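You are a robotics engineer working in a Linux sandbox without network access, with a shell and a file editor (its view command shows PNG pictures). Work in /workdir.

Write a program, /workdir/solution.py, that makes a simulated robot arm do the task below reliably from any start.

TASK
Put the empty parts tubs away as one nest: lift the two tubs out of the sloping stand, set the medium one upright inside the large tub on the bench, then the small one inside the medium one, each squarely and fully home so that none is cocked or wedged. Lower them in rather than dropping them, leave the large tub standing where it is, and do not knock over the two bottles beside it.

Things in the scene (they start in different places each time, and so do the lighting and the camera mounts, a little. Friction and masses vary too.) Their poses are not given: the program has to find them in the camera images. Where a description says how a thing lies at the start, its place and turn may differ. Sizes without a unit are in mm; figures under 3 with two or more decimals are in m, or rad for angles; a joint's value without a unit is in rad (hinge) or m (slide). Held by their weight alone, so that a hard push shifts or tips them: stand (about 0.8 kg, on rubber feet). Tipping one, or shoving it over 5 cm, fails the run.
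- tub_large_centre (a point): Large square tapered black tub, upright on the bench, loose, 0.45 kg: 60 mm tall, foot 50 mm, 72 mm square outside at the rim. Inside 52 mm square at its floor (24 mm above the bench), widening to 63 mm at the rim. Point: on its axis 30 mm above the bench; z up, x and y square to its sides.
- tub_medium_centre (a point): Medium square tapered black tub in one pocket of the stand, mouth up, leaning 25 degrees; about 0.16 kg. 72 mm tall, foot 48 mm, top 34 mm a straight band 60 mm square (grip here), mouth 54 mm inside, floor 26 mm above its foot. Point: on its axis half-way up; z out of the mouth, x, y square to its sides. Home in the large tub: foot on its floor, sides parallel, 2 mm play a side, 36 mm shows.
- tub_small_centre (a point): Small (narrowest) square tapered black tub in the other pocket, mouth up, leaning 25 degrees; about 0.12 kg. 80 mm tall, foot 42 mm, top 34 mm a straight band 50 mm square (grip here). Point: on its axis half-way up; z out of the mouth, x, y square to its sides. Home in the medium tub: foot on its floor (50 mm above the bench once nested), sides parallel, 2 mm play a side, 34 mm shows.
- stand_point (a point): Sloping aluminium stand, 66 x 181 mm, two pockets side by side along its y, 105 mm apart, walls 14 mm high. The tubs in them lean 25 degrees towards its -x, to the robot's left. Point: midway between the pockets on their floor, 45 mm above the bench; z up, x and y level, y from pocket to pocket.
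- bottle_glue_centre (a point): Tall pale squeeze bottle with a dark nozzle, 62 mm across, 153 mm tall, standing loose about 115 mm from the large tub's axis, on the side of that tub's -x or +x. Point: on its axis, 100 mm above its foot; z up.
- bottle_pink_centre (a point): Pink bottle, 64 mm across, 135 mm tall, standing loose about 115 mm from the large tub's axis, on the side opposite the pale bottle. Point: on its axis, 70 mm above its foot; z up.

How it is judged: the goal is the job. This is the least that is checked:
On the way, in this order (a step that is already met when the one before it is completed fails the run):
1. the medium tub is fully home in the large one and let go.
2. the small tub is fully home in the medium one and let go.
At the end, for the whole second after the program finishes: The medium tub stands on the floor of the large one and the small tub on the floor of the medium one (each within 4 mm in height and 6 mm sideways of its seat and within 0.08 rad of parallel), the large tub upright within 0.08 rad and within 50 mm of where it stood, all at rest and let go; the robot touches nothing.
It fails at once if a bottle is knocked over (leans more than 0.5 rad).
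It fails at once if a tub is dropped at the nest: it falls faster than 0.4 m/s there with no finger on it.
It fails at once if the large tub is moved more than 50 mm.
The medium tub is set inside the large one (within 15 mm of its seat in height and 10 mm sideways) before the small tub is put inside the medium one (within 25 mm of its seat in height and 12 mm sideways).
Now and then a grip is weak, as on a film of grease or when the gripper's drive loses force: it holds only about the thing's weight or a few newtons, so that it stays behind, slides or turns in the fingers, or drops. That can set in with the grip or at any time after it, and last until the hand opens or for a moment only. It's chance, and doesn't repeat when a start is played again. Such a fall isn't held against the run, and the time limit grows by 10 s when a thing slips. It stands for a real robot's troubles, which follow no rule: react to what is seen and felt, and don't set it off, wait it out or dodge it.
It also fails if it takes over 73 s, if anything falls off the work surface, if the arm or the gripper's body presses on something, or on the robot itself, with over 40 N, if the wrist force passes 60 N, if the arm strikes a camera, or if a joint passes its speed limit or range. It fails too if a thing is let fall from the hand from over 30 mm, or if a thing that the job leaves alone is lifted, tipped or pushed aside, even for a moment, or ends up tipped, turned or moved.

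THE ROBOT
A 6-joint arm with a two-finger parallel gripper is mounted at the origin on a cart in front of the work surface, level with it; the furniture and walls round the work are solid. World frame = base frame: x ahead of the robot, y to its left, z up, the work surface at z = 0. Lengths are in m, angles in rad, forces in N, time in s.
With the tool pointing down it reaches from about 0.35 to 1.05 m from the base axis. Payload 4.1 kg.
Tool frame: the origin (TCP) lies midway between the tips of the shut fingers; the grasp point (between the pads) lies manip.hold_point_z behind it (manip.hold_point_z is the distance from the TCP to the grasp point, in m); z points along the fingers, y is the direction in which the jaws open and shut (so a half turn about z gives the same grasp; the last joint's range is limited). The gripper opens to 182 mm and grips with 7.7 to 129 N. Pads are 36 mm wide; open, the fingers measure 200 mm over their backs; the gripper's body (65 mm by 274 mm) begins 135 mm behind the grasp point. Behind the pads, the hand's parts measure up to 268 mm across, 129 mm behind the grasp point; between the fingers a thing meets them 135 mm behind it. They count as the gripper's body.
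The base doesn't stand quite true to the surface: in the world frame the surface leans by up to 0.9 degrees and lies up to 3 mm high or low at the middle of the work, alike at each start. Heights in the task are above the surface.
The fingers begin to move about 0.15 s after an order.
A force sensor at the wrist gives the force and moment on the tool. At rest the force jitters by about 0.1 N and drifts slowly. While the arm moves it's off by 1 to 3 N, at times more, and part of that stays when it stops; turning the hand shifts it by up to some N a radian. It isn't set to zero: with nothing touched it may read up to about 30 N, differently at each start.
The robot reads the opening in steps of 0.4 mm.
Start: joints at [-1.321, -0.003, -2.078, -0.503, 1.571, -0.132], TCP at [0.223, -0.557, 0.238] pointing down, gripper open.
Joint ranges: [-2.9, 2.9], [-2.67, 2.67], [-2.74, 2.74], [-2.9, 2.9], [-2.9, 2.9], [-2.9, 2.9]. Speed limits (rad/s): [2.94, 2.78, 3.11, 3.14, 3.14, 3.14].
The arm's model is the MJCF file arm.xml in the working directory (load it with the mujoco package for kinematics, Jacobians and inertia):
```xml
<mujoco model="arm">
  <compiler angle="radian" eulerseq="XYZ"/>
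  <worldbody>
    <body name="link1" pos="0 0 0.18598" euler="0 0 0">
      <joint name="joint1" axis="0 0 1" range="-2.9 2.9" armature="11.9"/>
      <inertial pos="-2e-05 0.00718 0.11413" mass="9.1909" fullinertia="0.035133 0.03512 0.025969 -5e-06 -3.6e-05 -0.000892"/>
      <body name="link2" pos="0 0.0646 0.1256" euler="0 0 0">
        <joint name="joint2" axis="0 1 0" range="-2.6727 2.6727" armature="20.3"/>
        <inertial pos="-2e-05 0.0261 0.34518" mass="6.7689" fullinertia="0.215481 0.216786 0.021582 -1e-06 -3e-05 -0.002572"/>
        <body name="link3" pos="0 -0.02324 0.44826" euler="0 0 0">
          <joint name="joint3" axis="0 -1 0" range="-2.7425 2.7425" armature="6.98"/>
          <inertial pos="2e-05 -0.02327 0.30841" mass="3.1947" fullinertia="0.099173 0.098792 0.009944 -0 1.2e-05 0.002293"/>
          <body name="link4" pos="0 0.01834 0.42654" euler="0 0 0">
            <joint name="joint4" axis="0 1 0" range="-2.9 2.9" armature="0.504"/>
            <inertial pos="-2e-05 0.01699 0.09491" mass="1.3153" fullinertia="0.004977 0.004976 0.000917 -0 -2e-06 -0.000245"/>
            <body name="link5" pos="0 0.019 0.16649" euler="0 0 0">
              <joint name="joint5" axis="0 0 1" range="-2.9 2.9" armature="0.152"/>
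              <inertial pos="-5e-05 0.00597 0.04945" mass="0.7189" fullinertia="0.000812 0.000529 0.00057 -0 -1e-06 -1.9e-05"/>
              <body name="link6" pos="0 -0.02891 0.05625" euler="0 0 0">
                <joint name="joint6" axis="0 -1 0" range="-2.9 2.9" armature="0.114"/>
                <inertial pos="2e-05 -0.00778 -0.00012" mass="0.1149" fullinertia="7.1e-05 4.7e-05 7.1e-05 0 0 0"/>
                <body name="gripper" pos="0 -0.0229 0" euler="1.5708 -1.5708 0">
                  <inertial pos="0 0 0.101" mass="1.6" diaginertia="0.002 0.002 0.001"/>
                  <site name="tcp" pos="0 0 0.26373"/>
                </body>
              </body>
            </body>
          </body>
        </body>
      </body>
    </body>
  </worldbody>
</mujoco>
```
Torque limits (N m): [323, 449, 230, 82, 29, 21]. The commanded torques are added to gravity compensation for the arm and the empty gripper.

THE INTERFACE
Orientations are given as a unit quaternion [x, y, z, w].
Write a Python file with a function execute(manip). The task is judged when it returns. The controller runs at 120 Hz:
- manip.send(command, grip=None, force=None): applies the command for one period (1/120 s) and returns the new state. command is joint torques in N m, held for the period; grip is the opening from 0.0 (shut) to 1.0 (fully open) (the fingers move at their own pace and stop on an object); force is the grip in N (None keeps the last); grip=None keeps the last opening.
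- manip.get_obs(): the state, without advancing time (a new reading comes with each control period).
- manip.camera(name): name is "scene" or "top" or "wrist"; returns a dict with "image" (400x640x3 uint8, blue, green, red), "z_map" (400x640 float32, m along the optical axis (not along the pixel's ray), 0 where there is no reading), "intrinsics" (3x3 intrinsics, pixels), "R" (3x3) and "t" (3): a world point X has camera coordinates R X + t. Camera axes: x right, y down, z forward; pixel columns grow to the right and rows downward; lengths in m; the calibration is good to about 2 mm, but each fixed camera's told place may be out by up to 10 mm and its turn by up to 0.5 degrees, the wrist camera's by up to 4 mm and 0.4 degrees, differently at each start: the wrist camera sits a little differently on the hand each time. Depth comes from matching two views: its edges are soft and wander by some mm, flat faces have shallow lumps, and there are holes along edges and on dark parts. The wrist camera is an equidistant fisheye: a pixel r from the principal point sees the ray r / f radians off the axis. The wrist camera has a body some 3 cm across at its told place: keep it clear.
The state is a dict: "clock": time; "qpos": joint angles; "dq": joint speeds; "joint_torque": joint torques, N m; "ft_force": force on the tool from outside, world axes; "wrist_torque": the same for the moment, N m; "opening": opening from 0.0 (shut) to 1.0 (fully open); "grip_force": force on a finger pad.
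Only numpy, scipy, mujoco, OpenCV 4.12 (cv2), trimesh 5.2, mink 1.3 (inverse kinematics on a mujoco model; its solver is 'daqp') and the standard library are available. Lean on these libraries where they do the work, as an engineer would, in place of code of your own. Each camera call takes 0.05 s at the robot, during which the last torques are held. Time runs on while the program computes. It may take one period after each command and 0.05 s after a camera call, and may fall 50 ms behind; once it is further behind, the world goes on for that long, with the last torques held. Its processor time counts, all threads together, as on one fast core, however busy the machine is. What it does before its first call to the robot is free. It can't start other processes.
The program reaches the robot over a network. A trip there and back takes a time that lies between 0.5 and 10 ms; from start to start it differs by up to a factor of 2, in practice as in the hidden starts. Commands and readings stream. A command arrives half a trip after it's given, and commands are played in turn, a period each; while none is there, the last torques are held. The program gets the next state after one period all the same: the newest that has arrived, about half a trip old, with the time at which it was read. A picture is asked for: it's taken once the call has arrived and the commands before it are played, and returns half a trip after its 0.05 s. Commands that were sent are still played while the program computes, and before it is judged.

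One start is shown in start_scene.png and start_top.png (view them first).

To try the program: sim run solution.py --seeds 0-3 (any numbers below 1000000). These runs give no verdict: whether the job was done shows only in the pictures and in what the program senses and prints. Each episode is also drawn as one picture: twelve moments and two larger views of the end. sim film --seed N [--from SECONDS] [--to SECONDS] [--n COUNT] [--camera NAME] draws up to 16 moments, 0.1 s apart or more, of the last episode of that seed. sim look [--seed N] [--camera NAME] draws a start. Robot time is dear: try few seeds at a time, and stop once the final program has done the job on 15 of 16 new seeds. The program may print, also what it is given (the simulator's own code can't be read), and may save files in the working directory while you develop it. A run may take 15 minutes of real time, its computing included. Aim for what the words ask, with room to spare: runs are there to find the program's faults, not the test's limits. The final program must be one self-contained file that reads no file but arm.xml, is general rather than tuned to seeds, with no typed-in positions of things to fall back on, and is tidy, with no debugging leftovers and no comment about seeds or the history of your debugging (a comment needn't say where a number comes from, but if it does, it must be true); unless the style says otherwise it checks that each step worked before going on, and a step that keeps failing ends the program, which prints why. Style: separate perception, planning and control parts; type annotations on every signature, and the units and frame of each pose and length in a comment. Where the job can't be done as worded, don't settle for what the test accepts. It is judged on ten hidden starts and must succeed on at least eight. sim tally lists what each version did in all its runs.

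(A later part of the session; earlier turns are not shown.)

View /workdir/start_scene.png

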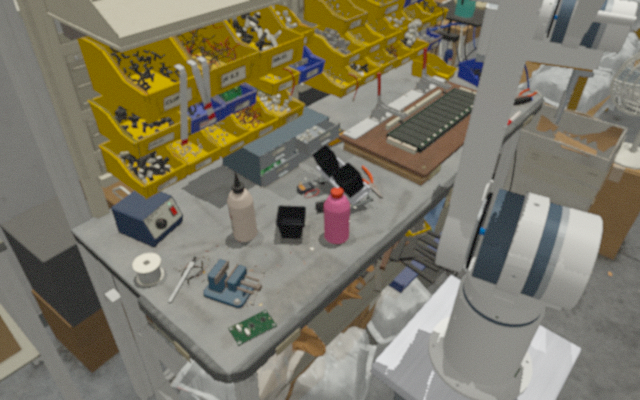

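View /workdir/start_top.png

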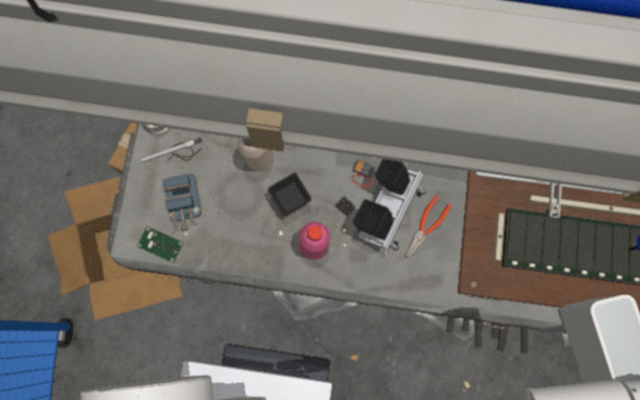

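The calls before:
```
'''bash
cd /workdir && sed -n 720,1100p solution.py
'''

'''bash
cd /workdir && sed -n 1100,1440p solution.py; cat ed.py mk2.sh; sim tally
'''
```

```text
LIFT = 0.035             # m, enough to take a tub out of its pocket
HOVER = 0.066            # m above the seat, where a tub is lined up with the nest
TIGHT_ROOM = 0.55        # clearance, in margins, that must do when nothing else does
AMPLE_ROOM = 2.5         # clearance, in margins, beyond which more is of no use


@dataclass(frozen=True)
class Grip:
    in_hand: Pose        # the tub's, tool frame
    cost: float


def band_grip(tub: Tub, lean: float, depth: float) -> Pose:
    """The tub's pose (tool frame) with the pads depth (m) down its band, leaning (rad) from its axis."""
    below_rim = depth - PAD_HALF_WIDTH * abs(np.sin(lean))
    return make_pose(turn=(0, np.pi + lean, 0)) @ make_pose((0, 0, below_rim - tub.height))


def end_grip(tub: Tub, lean: float, mouth_side: int) -> Pose:
    """The tub's pose (tool frame) between foot and rim, the fingers leaning (rad) from square to a side."""
    return (make_pose((0, 0, -0.005), (0, lean, 0)) @ make_pose(turn=(-mouth_side * np.pi / 2, 0, 0))
            @ make_pose(-tub.centre))


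def nesting_grips(tub: Tub) -> list[Grip]:
    """Grips that leave the taper free to go into the nest."""
    return [Grip(band_grip(tub, lean, depth), 3 * abs(lean) + cost) for depth, cost in ((0.026, 0), (0.018, 2.5))
            for lean in np.radians([0, -10, 10, -18, 18, -26, 26, -38, 38])]


def righting_grips(tub: Tub) -> list[Grip]:
    """Grips that reach a tub from above both when it lies and when it stands."""
    return [Grip(band_grip(tub, lean, 0.032), 0) for lean in np.radians([0, -26, 26, -40, 40, -52, 52])]


def turning_grips(tub: Tub) -> list[Grip]:
    """Grips on a tub that lies on its side or stands on its rim."""
    across = [Grip(band_grip(tub, side * lean, 0.034), 0)
              for lean in np.radians([70, 85, 100, 115, 130]) for side in (-1, 1)]
    return across + [Grip(end_grip(tub, lean, side), 2 + abs(lean)) for lean in (0, -0.3, 0.3) for side in (-1, 1)]


def backed_off(tool: Pose) -> Pose:
    """The tool pose (world) drawn back along the fingers until they clear the tub."""
    return tool @ make_pose((0, 0, -STAND_OFF))


def hover_over(target: Pose) -> Pose:
    """The pose (world) in which a tub waits above the pose (world) it is to be set down in."""
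    return shifted(target, (0, 0, HOVER))


def carrying_boxes(tub: Tub, in_hand: Pose) -> list[Box]:
    """The hand with a tub at in_hand (tool frame)."""
    return [*hand_boxes(tub.span(in_hand), 0.004), load_box(tub, in_hand)]


@dataclass
class Scene:
    """What is known of the workplace; points (m) and poses in the world frame."""
    bench: Bench
    obstacles: Array
    tubs: dict[Tub, Pose] = field(default_factory=dict)


@dataclass(frozen=True)
class Grasp:
    pose: Pose           # the tub's, world frame, in the quarter turn that suits the hand
    in_hand: Pose        # the tub's, tool frame
    lift: Array          # m, world: the move that frees the tub
    target: Pose         # the tub's, world frame: where it is to be set down


class Planner:
    """Chooses grasps, placements and routes that keep clear of the scene."""

    def __init__(self, kinematics: Kinematics, scene: Scene, ignored: Tub | None = None) -> None:
        """ignored is the tub that is being handled, and so is no obstacle."""
        self.kinematics, self.scene = kinematics, scene
        shells = [to_parent(pose, tub.shell) for tub, pose in without(scene.tubs, ignored).items()]
        self.points = np.vstack([scene.obstacles, *shells])
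        self.tree = KDTree(self.points, balanced_tree=False)

    def clearance(self, tools: Sequence[Pose], boxes: list[Box]) -> Array:
        """For each tool pose (world), the least gap between the boxes and the scene, in margins."""
        room = np.full(len(tools), AMPLE_ROOM)
        for box in boxes:
            poses = np.array(tools) @ box.pose
            above_bench = self.scene.bench.height(poses[:, :3, 3]) - np.abs(poses[:, 2, :3]) @ box.half
            room = np.minimum(room, above_bench / box.margin)
            reach = np.linalg.norm(box.half) + AMPLE_ROOM * box.margin
            for k, near in enumerate(self.tree.query_ball_point(poses[:, :3, 3], reach, return_sorted=False)):
                if near:
                    outside = np.maximum(np.abs(to_local(poses[k], self.points[near])) - box.half, 0)
                    room[k] = min(room[k], np.sqrt(np.einsum("ij,ij->i", outside, outside).min()) / box.margin)
        return room

    def wrist_clearance(self, path: Array) -> Array:
        """For each row of joint angles (rad), the gap between the wrist's links and the scene, in margins."""
        radius, margin = 0.06, 0.015                     # m
        axes = np.array([self.kinematics.wrist_axis(joints) for joints in path])
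        gaps = np.minimum(self.tree.query(axes, distance_upper_bound=0.1)[0], axes[..., 2] - 0.05) - radius
        return np.minimum(gaps.min(1) / margin, AMPLE_ROOM)

    def grasp(self, tub: Tub, joints: Array) -> tuple[Grasp, bool]:
        """The next grasp on the tub, and whether it takes the tub all the way to the nest.

        A fallen tub is first stood up on the bench; if it lies the wrong way for that, it is
        first laid down again the right way.
        """
        pose = self.scene.tubs[tub]
        seats = quarter_turns(seat_of(tub, self.scene.tubs))
        for least_room in (1.0, TIGHT_ROOM) if pose[2, 2] > 0.5 else (1.0,):
            grasp = self._best_grasp(tub, pose, nesting_grips(tub), seats, joints, least_room)
            if grasp is not None:
                return grasp, True
        spots = self._free_spots()
        headings = np.radians([90, -90, 135, -135, 45, -45, 180, 0])
        upright = [spot @ make_pose(turn=(0, 0, heading)) for spot in spots for heading in headings]
        grasp = self._best_grasp(tub, pose, righting_grips(tub), upright, joints, good_enough=6)
        if grasp is None and pose[2, 2] < 0.8:
            lying = (spot @ make_pose(turn=(0, 0, heading)) @ tub.lying for heading in headings for spot in spots)
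            handy = (option for option in lying
                     if self._best_grasp(tub, option, righting_grips(tub), upright, joints, 2.0, good_enough=20))
            targets = [turned for option in itertools.islice(handy, 5) for turned in quarter_turns(option)]
            grasp = self._best_grasp(tub, pose, turning_grips(tub), targets, joints, TIGHT_ROOM, good_enough=6)
        if grasp is None:
            raise StepFailed(f"there is no room to grasp the {tub.name} tub where it lies")
        return grasp, False

    def placement(self, tub: Tub, in_hand: Pose, targets: Sequence[Pose], joints: Array,
                  least_room: float = 1.0) -> tuple[float, Pose]:
        """Cost and pose of the best of the targets (world) for a tub held at in_hand (tool frame)."""
        boxes = hand_boxes(tub.span(in_hand) + 2 * JAW_PLAY, 0.001)
        here, options = self.kinematics.tool_pose(joints), []
        pairs = [(target @ np.linalg.inv(in_hand), target) for target in targets]
        for tool, target in sorted(pairs, key=lambda pair: np.linalg.norm(pair[0] - here)):
            if tool[2, 2] > -0.5 or len(options) > 3:
                continue
            tools = [hover_over(tool), tool, backed_off(tool)]
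            room = self.clearance(tools, boxes).min()
            reached = self._reach(tools) if room >= least_room else None
            if reached is not None:
                options.append((2 * (AMPLE_ROOM - room) + 0.3 * np.abs(reached - joints).max(), target))
        if not options:
            raise StepFailed(f"there is no room for the hand to set the {tub.name} tub down")
        return min(options, key=lambda option: option[0])

    def route(self, start: Array, goal: Pose, boxes: list[Box], least_room: float = 1.0) -> tuple[float, list[Array]]:
        """Cost and joint paths from start to the tool pose goal (world), with as little detour as is safe."""
        first, end = self.kinematics.tool_pose(start), self.kinematics.solve(goal)
        if end is None:
            raise StepFailed("the goal is out of the arm's reach")
        at_ends = self.clearance([first, goal], boxes).min()
        lowest, highest = sorted((first[2, 3], goal[2, 3]))
        detours = []
        for level, back in itertools.product((lowest, *(highest + np.arange(0, 0.16, 0.025))), (0, 0.05)):
            steps = [np.array([-back, 0, max(level - pose[2, 3], 0)]) for pose in (first, goal)]
            detours.append((4 * np.linalg.norm(steps, axis=1).sum(), steps))
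        for back in (0.06, 0.12):
            detours.append((10 * back, [(0, 0, 0.04) - back * pose[:3, 2] for pose in (first, goal)]))
        best_cost, best = np.inf, None
        for cost, (out, into) in sorted(detours, key=lambda detour: detour[0]):
            if cost + 0.15 >= best_cost:
                break
            try:
                up = [self.kinematics.line(start, shifted(first, out))] if np.abs(out).max() > 0.002 else []
                down = [self.kinematics.line(end, shifted(goal, into))[::-1]] if np.abs(into).max() > 0.002 else []
            except StepFailed:
                continue
            paths = [*up, np.linspace(up[0][-1] if up else start, down[0][0] if down else end, 20), *down]
            room = np.minimum(self.clearance([self.kinematics.tool_pose(q) for q in np.vstack(paths)], boxes),
                              self.wrist_clearance(np.vstack(paths)))
            cost += 3 * max(min(at_ends, 2.0) - room.min(), 0) + 3 * np.maximum(1.5 - room, 0).mean()
            if room.min() >= min(least_room, at_ends - 0.1) and cost < best_cost:
                best_cost, best = cost, paths
        if best is None:
            raise StepFailed("there is no clear route")
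        return best_cost, best

    def _best_grasp(self, tub: Tub, lies: Pose, grips: Sequence[Grip], targets: Sequence[Pose],
                    joints: Array, least_room: float = 1.0, good_enough: float = 0.0) -> Grasp | None:
        """The best grasp that takes the tub from lies to one of the targets (all world poses).

        The search ends early at a grasp whose cost is no more than good_enough.
        """
        lift = self._lift(tub, lies)
        options = []
        for pose, grip in itertools.product(quarter_turns(lies), grips):
            tool = pose @ np.linalg.inv(grip.in_hand)
            if tool[2, 2] < -0.5:
                swing = abs(pose[2, 0])                  # gravity's lever about the jaws' axis
                options.append((grip.cost + swing + 2 * (1 + tool[2, 2]), tool, pose, grip.in_hand))
        best_cost, best = np.inf, None
        for cost, tool, pose, in_hand in sorted(options, key=lambda option: option[0]):
            if best_cost <= max(cost + 0.6, good_enough):
                break
            tools = [shifted(tool, lift), tool, backed_off(tool)]
            room = self.clearance(tools, hand_boxes(tub.span(in_hand) + 2 * JAW_PLAY, 0.002)).min()
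            cost += 2 * (AMPLE_ROOM - room)
            lifted = self._reach(tools) if room >= least_room and cost < best_cost else None
            if lifted is None:
                continue
            try:
                price, target = self.placement(tub, in_hand, targets, lifted)
                cost += price + 0.2 * np.abs(lifted - joints).max()
                if cost < best_cost:
                    hover = hover_over(target) @ np.linalg.inv(in_hand)
                    cost += self.route(lifted, hover, carrying_boxes(tub, in_hand), min(least_room, 1))[0]
            except StepFailed:
                continue
            if cost < best_cost:
                best_cost, best = cost, Grasp(pose, in_hand, lift, target)
        return best

    def _lift(self, tub: Tub, pose: Pose) -> Array:
        """The move (m, world) that frees a tub at pose (world): along its axis from a pocket, else up."""
        seat = seat_of(tub, self.scene.tubs)
        if np.linalg.norm(pose[:2, 3] - seat[:2, 3]) < 0.05:
            return np.array([0, 0, np.clip(seat[2, 3] + HOVER - pose[2, 3], 0.02, HOVER)])
        return LIFT * (pose[:3, 2] if pose[2, 2] > 0.8 else np.array([0, 0, 1.0]))

    def _free_spots(self) -> list[Pose]:
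        """Poses (world) on the bench, within easy reach, that have the most bare bench round them."""
        bench = self.scene.bench
        low = to_local(bench.pose, self.points[bench.height(self.points) < 0.2])[:, :2]
        grid = np.mgrid[0.42:0.59:0.01, -0.32:0.17:0.01].reshape(2, -1).T
        room = KDTree(low).query(grid)[0]
        spots = []
        while len(spots) < 6 and room.max() > 0.05:
            best = grid[room.argmax()]
            spots.append(bench.pose @ make_pose((*best, 0)))
            room[np.linalg.norm(grid - best, axis=1) < 0.06] = 0
        return spots

    def _reach(self, tools: Sequence[Pose]) -> Array | None:
        """Joint angles for the first tool pose (world) if all the poses are well within reach."""
        reached = [None]
        for tool in tools:
            reached.append(self.kinematics.solve(tool, reached[-1]))
            if reached[-1] is None or (np.abs(reached[-1]) > self.kinematics.limit - (0, 0, 0.02, 0.1, 0.1, 0.06)).any():
                return None
        return reached[1] if self.wrist_clearance(np.array(reached[1:])).min() >= 1 else None


# ======================================================================================
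# Control
# ======================================================================================

PERIOD = 1 / 120                                                     # s
DRY_FRICTION = np.array([30.5, 23.2, 19.0, 5.8, 2.12, 1.19])          # N m
VISCOUS_FRICTION = np.array([34.0, 30.0, 17.0, 2.3, 1.1, 0.5])       # N m s / rad
TORQUE_LIMIT = np.array([323, 449, 230, 82, 29, 21]) * 0.8           # N m
BANDWIDTH = 22.0                                                     # rad / s
TOP_JOINT_SPEED = np.array([1.4, 1.4, 1.4, 1.6, 1.6, 2.0])           # rad / s
JOINT_ACCELERATION = 6.0                                             # rad / s^2
SQUEEZE = 0.012          # m ordered past a tub's width; no more, or the jaws could catch a slipping tub's wall
GRIP_FORCE = 45.0                                                    # N
FORCE_GUARD = 25.0                                                   # N of unexpected contact


@dataclass(frozen=True)
class Pace:
    """Peak speed (m/s) and acceleration (m/s^2) of the TCP."""
    speed: float
    acceleration: float


TRAVEL, CARRY, CLOSE_IN = Pace(0.6, 2.0), Pace(0.3, 0.8), Pace(0.12, 0.6)


class Outcome(Enum):
    """How a move ended."""
    ARRIVED = auto()
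    CONTACT = auto()
    WEAK_GRIP = auto()


class Robot:
    """Drives arm and gripper.  At rest it sends no torque, since the joints' friction holds it."""

    def __init__(self, manip: Any, kinematics: Kinematics) -> None:
        self.manip, self.kinematics = manip, kinematics
        self.state = manip.get_obs()
        self.integral = np.zeros(6)                      # rad s
        self.force = self.state["ft_force"].copy()       # N, world, smoothed
        self.load: float | None = None                   # m: the width of what is held
        self.ordered_gap = self.gap                      # m
        self.gripping = False                            # whether the last order was to close on something

    @property
    def joints(self) -> Array:
        return self.state["qpos"].copy()

    @property
    def tool(self) -> Pose:
        """The tool's pose (world)."""
        return self.kinematics.tool_pose(self.joints)

    @property
    def gap(self) -> float:
        """Distance (m) between the pads."""
        return self.state["opening"] * FULL_OPENING

    @property
    def grip_is_firm(self) -> bool:
        return self.state["grip_force"] > 0.8 * GRIP_FORCE

    @property
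    def lost_load(self) -> bool:
        return self.load is not None and self.gap < self.load - SQUEEZE / 2

    def rest(self, duration: float) -> None:
        for _ in range(max(1, round(duration / PERIOD))):
            self._send(np.zeros(6))

    def picture(self, camera: str) -> dict[str, Any]:
        shot = self.manip.camera(camera)
        self.rest(PERIOD)
        return shot

    def set_gap(self, gap: float) -> None:
        """Start the fingers towards gap (m)."""
        self.ordered_gap, self.gripping = gap, False
        self._send(np.zeros(6), grip=gap / FULL_OPENING, force=GRIP_FORCE)

    def release(self, gap: float) -> None:
        """Open to gap (m) and wait for it."""
        self.load = None
        self.set_gap(gap)
        if not self._wait(lambda: abs(self.gap - gap) < 0.003, 1.5):
            raise StepFailed("the fingers do not open")

    def grip(self, width: float) -> None:
        """Close the fingers and check that they stop at width (m)."""
        self.set_gap(width - SQUEEZE)
        self.gripping = True
        self._wait(lambda: self.gap < width + 0.002, 1.0)
        self._wait(lambda: self.grip_is_firm, 0.4)
        self.rest(0.1)
        if abs(self.gap - width) > 0.003:
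            raise StepFailed(f"the fingers stopped {self.gap * 1e3:.0f} mm apart instead of {width * 1e3:.0f}")
        self.load = width

    def follow(self, paths: Iterable[Array], pace: Pace, while_firm: bool = False) -> bool:
        """Run through joint paths (rad, one row a point), coming to rest after each.

        With while_firm it stops if the pads' force sags.  Returns whether it got to the end.
        """
        for path in paths:
            places = np.array([self.kinematics.tool_pose(joints)[:3, 3] for joints in path])
            length = np.linalg.norm(np.diff(places, axis=0), axis=1).sum()
            turns = np.abs(np.diff(path, axis=0)).sum(0)
            duration = max(0.3, 1.875 * length / pace.speed, np.sqrt(5.78 * length / pace.acceleration),
                           1.875 * (turns / TOP_JOINT_SPEED).max(), np.sqrt(5.78 * turns.max() / JOINT_ACCELERATION))
            phase = np.linspace(0, 1, int(duration / PERIOD))
            progress = phase ** 3 * (10 - 15 * phase + 6 * phase ** 2)   # minimum jerk
            outcome = self._play(path, progress, FORCE_GUARD, while_firm)
            if outcome is Outcome.CONTACT:
                raise StepFailed("the hand ran into something")
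            if outcome is Outcome.WEAK_GRIP:
                return False
        return True

    def move_straight(self, goal: Pose, pace: Pace, while_firm: bool = False) -> bool:
        """Take the tool in a line to goal (world); otherwise as follow."""
        return self.follow([self.kinematics.line(self.joints, goal)], pace, while_firm)

    def feel_towards(self, goal: Pose, slow_from: float, force: float) -> bool:
        """Go straight to goal (world), creeping for the last slow_from (m); stop on meeting force (N).

        Returns whether it stopped on contact.
        """
        length = np.linalg.norm(goal[:3, 3] - self.tool[:3, 3])
        if length < 0.0005:
            return False
        travelled, speed = [0.0], 0.0
        while travelled[-1] < length:
            left = length - travelled[-1]
            speed = min(speed + 0.4 * PERIOD, 0.04, 0.010 + 5 * max(left - slow_from, 0))
            travelled.append(travelled[-1] + speed * PERIOD)
```

```text
            travelled.append(travelled[-1] + speed * PERIOD)
        self.rest(0.05)
        path = self.kinematics.line(self.joints, goal)
        return self._play(path, np.minimum(np.array(travelled) / length, 1), force, False) is Outcome.CONTACT

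    def _play(self, path: Array, progress: Array, force_limit: float, while_firm: bool) -> Outcome:
        """Track path at progress (0..1, one a period), stopping if the force changes by force_limit (N)."""
        targets = CubicSpline(np.linspace(0, 1, len(path)), path)(np.r_[progress, [1.0] * 14])
        speeds = np.gradient(targets, PERIOD, axis=0)
        accelerations = ndimage.uniform_filter1d(np.gradient(speeds, PERIOD, axis=0), 5, axis=0)
        self.rest(PERIOD)
        unloaded, self.integral = self.force.copy(), np.zeros(6)
        outcome = Outcome.ARRIVED
        for target, speed, acceleration in zip(targets, speeds, accelerations):
            self._servo(target, speed, acceleration)
            if np.linalg.norm(self.force - unloaded) > force_limit:
                outcome = Outcome.CONTACT
            elif while_firm and not self.grip_is_firm:
                outcome = Outcome.WEAK_GRIP
            if outcome is not Outcome.ARRIVED or self.lost_load:
                self._brake()
                break
        self.rest(2 * PERIOD)
        if self.lost_load:
            raise StepFailed("the tub slipped out of the fingers")
        return outcome

    def _brake(self) -> None:
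        """Bring the arm to rest within a short way."""
        target, speed = self.joints, self.state["dq"].copy()
        count = int(np.abs(speed).max() / (JOINT_ACCELERATION * PERIOD))
        self.integral = np.zeros(6)
        for k in range(count):
            now = speed * (1 - k / count)
            self._servo(target, now, -speed / (count * PERIOD))
            target = target + now * PERIOD

    def _servo(self, target: Array, speed: Array, acceleration: Array) -> None:
        """One period of computed-torque tracking with friction feed-forward (rad, rad/s, rad/s^2)."""
        error = target - self.state["qpos"]
        self.integral = np.clip(self.integral + error * PERIOD, -0.002, 0.002)
        wanted = (acceleration + BANDWIDTH ** 2 * (error + 4 * self.integral)
                  + 1.6 * BANDWIDTH * (speed - self.state["dq"]))
        friction = 0.92 * DRY_FRICTION * np.tanh((speed + 10 * error) / 0.006) + VISCOUS_FRICTION * speed
        self._send(self.kinematics.dynamics(self.state["qpos"], speed, wanted) + friction)

    def _wait(self, condition: Callable[[], bool], timeout: float) -> bool:
        for _ in range(int(timeout / PERIOD)):
            if condition():
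                return True
            self.rest(PERIOD)
        return False

    def _send(self, torque: Array, grip: float | None = None, force: float | None = None) -> None:
        self.state = self.manip.send(np.clip(torque, -TORQUE_LIMIT, TORQUE_LIMIT), grip, force)
        self.force += 0.4 * (self.state["ft_force"] - self.force)


# ======================================================================================
# Task
# ======================================================================================

# Tool poses (world), fingers down, from which the wrist camera overlooks the bench within reach.
LOOKOUTS = [make_pose((x, y, 0.30), (np.pi, 0, 0))
            for x, y in ((0.37, -0.10), (0.45, -0.08), (0.42, 0.12), (0.42, -0.28))]
ATTEMPTS = 7
SEATING_FORCE = 6.0      # N
OVERTRAVEL = 0.003       # m past where a tub is expected to touch down


class Nesting:
    """The job, step by step; each step raises StepFailed unless it is seen or felt to have worked."""

    scene: Scene

    def __init__(self, manip: Any) -> None:
        self.kinematics = Kinematics()
        self.robot = Robot(manip, self.kinematics)
        self.side_error = 0.0                            # m, the wrist camera's, along tool y
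        self.room = np.zeros((0, 3))                     # m, world: points on the furniture
        self.nested: list[Tub] = []
        self.nest_seen_from: Pose | None = None          # tool pose (world) of the last close look at it
        self.way_down: Pose | None = None                # tool pose (world) that sets the held tub down

    def run(self) -> None:
        self.get_bearings()
        for tub in (MEDIUM, SMALL):
            self.put_away(tub)

    def report(self, message: str) -> None:
        print(f"{self.robot.state['clock']:5.1f} s  {message}")

    def wrist_view(self) -> WristView:
        shot = self.robot.picture("wrist")
        return WristView(shot, self.robot.tool, self.robot.gap, self.side_error)

    def look(self) -> TubFinder:
        return TubFinder(self.wrist_view(), self.scene.bench)

    def go_to(self, goal: Pose) -> None:
        """Take the empty hand round the obstacles to goal (world)."""
        boxes = hand_boxes(max(self.robot.gap, self.robot.ordered_gap)) + hand_boxes(self.robot.ordered_gap)[:2]
        self.robot.follow(Planner(self.kinematics, self.scene).route(self.robot.joints, goal, boxes)[1], TRAVEL)

    def get_bearings(self) -> None:
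        """Map the furniture, calibrate the wrist camera, and find the bench and the tubs."""
        overview = View(self.robot.picture("scene"), False, np.zeros(3))
        room = overview.points[overview.solid()]
        self.room = room[(room[:, 0] > 0.3) & (np.linalg.norm(room[:, :2] - self.robot.tool[:2, 3], axis=1) > 0.2)]
        self.robot.follow([np.linspace(self.robot.joints, self.kinematics.solve(LOOKOUTS[0]), 10)], TRAVEL)
        self.side_error = camera_side_error(self.wrist_view())
        self.scene = Scene(find_bench(self.wrist_view()), self.room)
        self.survey()

    def survey(self) -> None:
        """Find the obstacles and the tubs afresh, from two lookouts or as many more as it takes."""
        wanted = [tub for tub in TUBS if tub not in self.nested]
        views, found = [], {}
        for lookout in LOOKOUTS:
            if np.linalg.norm(lookout[:3, 3] - self.robot.tool[:3, 3]) > 0.01:
                self.go_to(lookout)
            finder = self.look()
            views.append(finder.view)
            if len(views) > 1:
                found |= locate_tubs(finder, [tub for tub in wanted if tub not in found], self.scene.tubs | found)
            if len(found) == len(wanted):
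                if self.nested:
                    self.scene.tubs |= with_nest_at(self.scene.tubs, self.nested, found[LARGE])
                self.scene.tubs |= found
                self.nest_seen_from = None
                self.scene.obstacles = find_obstacles(views, self.room, self.scene.bench, self.scene.tubs)
                return
        missing = " and the ".join(tub.name for tub in wanted if tub not in found)
        raise StepFailed(f"the {missing} tub cannot be found")

    def put_away(self, tub: Tub) -> None:
        """Nest one tub, starting over from wherever it has ended up if a step fails."""
        tubs = self.scene.tubs
        for _ in range(ATTEMPTS):
            try:
                grasp, direct = Planner(self.kinematics, self.scene, tub).grasp(tub, self.robot.joints)
                if direct:
                    self.sight_nest(tub, grasp)
                    in_hand = self.pick(tub, grasp)
                    self.carry(tub, in_hand, quarter_turns(seat_of(tub, tubs)))
                    self.set_in(tub, in_hand)
                    self.inspect(tub)
                else:
                    self.report(f"setting the {tub.name} tub down on the bench for a better grasp")
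                    in_hand = self.pick(tub, grasp)
                    self.carry(tub, in_hand, [grasp.target])
                    self.park(tub, in_hand, grasp.target)
            except StepFailed as failure:
                self.report(f"{failure}; looking again")
                self.withdraw(tub)
                self.survey()
            height, sideways, turn = seat_error(tub, tubs)
            if is_home(tub, tubs):
                self.report(f"the {tub.name} tub is home: {height * 1e3:+.1f} mm in height, "
                            f"{sideways * 1e3:.1f} mm sideways, {turn:.3f} rad off parallel")
                self.settle(tub)
                return
        raise StepFailed(f"the {tub.name} tub is not home after {ATTEMPTS} attempts")

    def settle(self, tub: Tub) -> None:
        """From now on count the tub as a part of the nest, standing flat on its seat."""
        tubs = self.scene.tubs
        seat = seat_of(tub, tubs)
        x, y, _ = to_local(seat, to_parent(tubs[tub], tub.centre))
        yaw = turn_between(seat, nearest_turn(tubs[tub], seat))[2]
        tubs[tub] = seat @ make_pose((x, y, 0), (0, 0, yaw))
        self.nested.append(tub)

    def sight_nest(self, tub: Tub, grasp: Grasp) -> None:
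        """Measure the nest with the empty hand turned as it will be for setting in.

        The camera's errors then cancel, even if the tub in the hand comes to hide the nest.
        """
        tool = grasp.target @ np.linalg.inv(grasp.in_hand)
        if self.nest_seen_from is None or np.linalg.norm(turn_between(self.nest_seen_from, tool)) > 0.25:
            self.robot.set_gap(tub.top + 4 * JAW_PLAY)
            self.go_to(hover_over(backed_off(tool)))
            if not self.measure_nest(self.look()):
                self.report("the nest is not clear to see from here; going by its last known place")

    def pick(self, tub: Tub, grasp: Grasp) -> Pose:
        """Grasp the tub and lift it free, gripping anew if the grip is weak; returns its pose (tool frame)."""
        robot, others = self.robot, without(self.scene.tubs, tub)
        width = tub.span(grasp.in_hand)
        gap = width + 2 * JAW_PLAY
        robot.set_gap(gap + 2 * JAW_PLAY)
        self.go_to(backed_off(grasp.pose @ np.linalg.inv(grasp.in_hand)))
        for regrips_left in (3, 2, 1, 0):
            fit = self.look().refine(tub, grasp.pose, others)
            if fit.score < GOOD_FIT:
                raise StepFailed(f"the {tub.name} tub is not where it was")
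            self.scene.tubs[tub] = fit.pose
            self.way_down = tool = fit.pose @ np.linalg.inv(grasp.in_hand)
            robot.set_gap(gap)
            robot.move_straight(backed_off(tool), CLOSE_IN)
            robot.move_straight(tool, CLOSE_IN)
            robot.grip(width)
            if robot.move_straight(shifted(tool, grasp.lift), CLOSE_IN, while_firm=regrips_left > 0):
                in_hand = locate_in_hand(self.look(), tub, grasp.in_hand, others)
                slid = np.linalg.norm(in_hand[:3, 3] - grasp.in_hand[:3, 3]) > 0.007
                swung = np.linalg.norm(turn_between(in_hand, grasp.in_hand)) > 0.08   # too much to go back
                if swung or not regrips_left or (robot.grip_is_firm and not slid):
                    break
            self.report(f"the grip on the {tub.name} tub is weak; putting it back to grip it anew")
            robot.feel_towards(tool, OVERTRAVEL, SEATING_FORCE)
            self.let_go()
        return in_hand

    def carry(self, tub: Tub, in_hand: Pose, targets: Sequence[Pose]) -> None:
        """Bring the tub, held at in_hand (tool frame), above the handiest of the targets (world)."""
        planner, joints = Planner(self.kinematics, self.scene, tub), self.robot.joints
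        target = planner.placement(tub, in_hand, targets, joints, least_room=0.4)[1]
        hover = hover_over(target) @ np.linalg.inv(in_hand)
        paths = planner.route(joints, hover, carrying_boxes(tub, in_hand), least_room=0.4)[1]
        self.way_down = None
        self.robot.follow(paths, CARRY)

    def line_up(self, tub: Tub, in_hand: Pose) -> tuple[Pose, Pose]:
        """Centre the held tub over the nest, seeing both in one picture so that camera errors cancel.

        Takes the tub's last pose in the tool frame; returns its new one, and its seat (world).
        """
        tubs = self.scene.tubs
        for _ in range(4):
            finder = self.look()
            in_hand = locate_in_hand(finder, tub, in_hand, without(tubs, tub))
            tubs[tub] = held = finder.view.tool @ in_hand
            self.measure_nest(finder)
            seat = nearest_turn(seat_of(tub, tubs), held)
            hover = hover_over(seat)
            self.robot.move_straight(hover @ np.linalg.inv(in_hand), CLOSE_IN)
            if (np.linalg.norm(to_local(hover, held[:3, 3])[:2]) < 0.004
                    and np.linalg.norm(turn_between(hover, held)) < 0.05):
                return in_hand, seat
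        raise StepFailed(f"the {tub.name} tub keeps moving in the fingers")

    def measure_nest(self, finder: TubFinder) -> bool:
        """Update the nest's pose if the picture shows enough of it; returns whether it does."""
        pose = locate_nest(finder, self.scene.tubs, self.nested)
        if pose is not None:
            self.scene.tubs |= with_nest_at(self.scene.tubs, self.nested, pose)
            self.nest_seen_from = finder.view.tool
        return pose is not None

    def set_in(self, tub: Tub, in_hand: Pose) -> None:
        """Lower the tub held at in_hand (tool frame) until it stands on the floor, and let go."""
        robot, tubs = self.robot, self.scene.tubs
        for _ in range(3):
            in_hand, seat = self.line_up(tub, in_hand)
            hover = robot.tool
            touched = self.lower_to(seat, in_hand)
            tubs[tub] = robot.tool @ in_hand
            if not touched or abs(seat_error(tub, tubs)[0]) > 0.002:     # not felt where it should be
                in_hand = locate_in_hand(self.look(), tub, in_hand, without(tubs, tub))
                tubs[tub] = robot.tool @ in_hand
            height = seat_error(tub, tubs)[0]
            if height < 0.004:
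                self.let_go()
                return
            self.report(f"the {tub.name} tub stopped {height * 1e3:.0f} mm short of home; lifting it again")
            robot.move_straight(hover, CLOSE_IN)
        raise StepFailed(f"the {tub.name} tub does not go in")

    def park(self, tub: Tub, in_hand: Pose, target: Pose) -> None:
        """Set the tub, held at in_hand (tool frame), down on the bench at target (world)."""
        in_hand = locate_in_hand(self.look(), tub, in_hand, without(self.scene.tubs, tub))
        self.robot.move_straight(hover_over(target) @ np.linalg.inv(in_hand), CLOSE_IN)
        self.lower_to(target, in_hand)
        self.scene.tubs[tub] = self.robot.tool @ in_hand
        self.let_go()
        fit = self.look().refine(tub, self.scene.tubs[tub], without(self.scene.tubs, tub))
        if fit.score < GOOD_FIT:
            raise StepFailed(f"the {tub.name} tub is not where it was set down")
        self.scene.tubs[tub] = fit.pose

    def lower_to(self, target: Pose, in_hand: Pose) -> bool:
        """Lower the tub held at in_hand (tool frame) to target (world); returns whether it felt contact."""
        goal = shifted(target, (0, 0, -OVERTRAVEL)) @ np.linalg.inv(in_hand)
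        return self.robot.feel_towards(goal, OVERTRAVEL + 0.003, SEATING_FORCE)

    def let_go(self) -> None:
        self.robot.release(self.robot.gap + 2 * JAW_PLAY)
        self.robot.move_straight(backed_off(self.robot.tool), CARRY)

    def inspect(self, tub: Tub) -> None:
        """Check by eye that the tub that was let go is home."""
        finder, tubs = self.look(), self.scene.tubs
        fit = finder.refine(tub, tubs[tub], without(tubs, tub))
        tubs[tub] = fit.pose
        self.measure_nest(finder)
        if fit.score < GOOD_FIT or not is_home(tub, tubs):
            raise StepFailed(f"the {tub.name} tub does not look to be home")

    def withdraw(self, tub: Tub) -> None:
        """After a failure, set down what is still held, and draw the hand back."""
        robot = self.robot
        if robot.load is not None and not robot.lost_load:
            below = shifted(robot.tool, (0, 0, -0.15)) if self.way_down is None else self.way_down
            try:
                robot.feel_towards(below, OVERTRAVEL, SEATING_FORCE)
            except StepFailed as failure:
                self.report(str(failure))
        robot.release(min(robot.gap + 2 * JAW_PLAY, FULL_OPENING) if robot.gripping else robot.ordered_gap)
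        if robot.tool[2, 3] < LOOKOUTS[0][2, 3] - STAND_OFF:
            robot.move_straight(backed_off(robot.tool), CARRY)
        robot.set_gap(tub.top + 4 * JAW_PLAY)


def execute(manip: Any) -> None:
    job = Nesting(manip)
    try:
        job.run()
    except StepFailed as failure:
        job.report(f"giving up: {failure}")
s=open('solution.py').read()
def R(a,b):
    global s
    assert s.count(a)==1,(s.count(a),a); s=s.replace(a,b)
def B(a,b,new):
    global s
    i=s.index(a);j=s.index(b,i);s=s[:i]+new+s[j:]
def W(): open('solution.py','w').write(s)
sh mkdev.sh; cp dev.py devdrop.py; echo >> devdrop.py; cat droptail.txt >> devdrop.py
version 1, grab.py: 1 runs, on seeds 0; peak wrist force 0 N, highest fall 0 mm, largest shift of a thing to be left alone 0 mm
version 2, probe.py: 2 runs, on seeds 0-1; peak wrist force 2 N, highest fall 0 mm, largest shift of a thing to be left alone 0 mm
version 3, dev.py: 2 runs, on seeds 0-1; peak wrist force 12 N, highest fall 7 mm, largest shift of a thing to be left alone 18 mm
version 4, dev.py: 6 runs, on seeds 1-6; peak wrist force 10 N, highest fall 0 mm, largest shift of a thing to be left alone 1 mm
version 5, dev.py: 4 runs, on seeds 1,7-9; peak wrist force 10 N, highest fall 2 mm, largest shift of a thing to be left alone 0 mm
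version 6, devdrop.py: 4 runs, on seeds 10-13; peak wrist force 13 N, highest fall 74 mm, largest shift of a thing to be left alone 38 mm
version 7, dev.py: 2 runs, on seeds 7,9; peak wrist force 6 N, highest fall 0 mm, largest shift of a thing to be left alone 0 mm
version 8, devdrop.py: 6 runs, on seeds 12-17; peak wrist force 19 N, highest fall 704 mm, largest shift of a thing to be left alone 25 mm
version 9, dev.py: 6 runs, on seeds 18-23; peak wrist force 8 N, highest fall 0 mm, largest shift of a thing to be left alone 1 mm
The program as it stands hasn't run.
```

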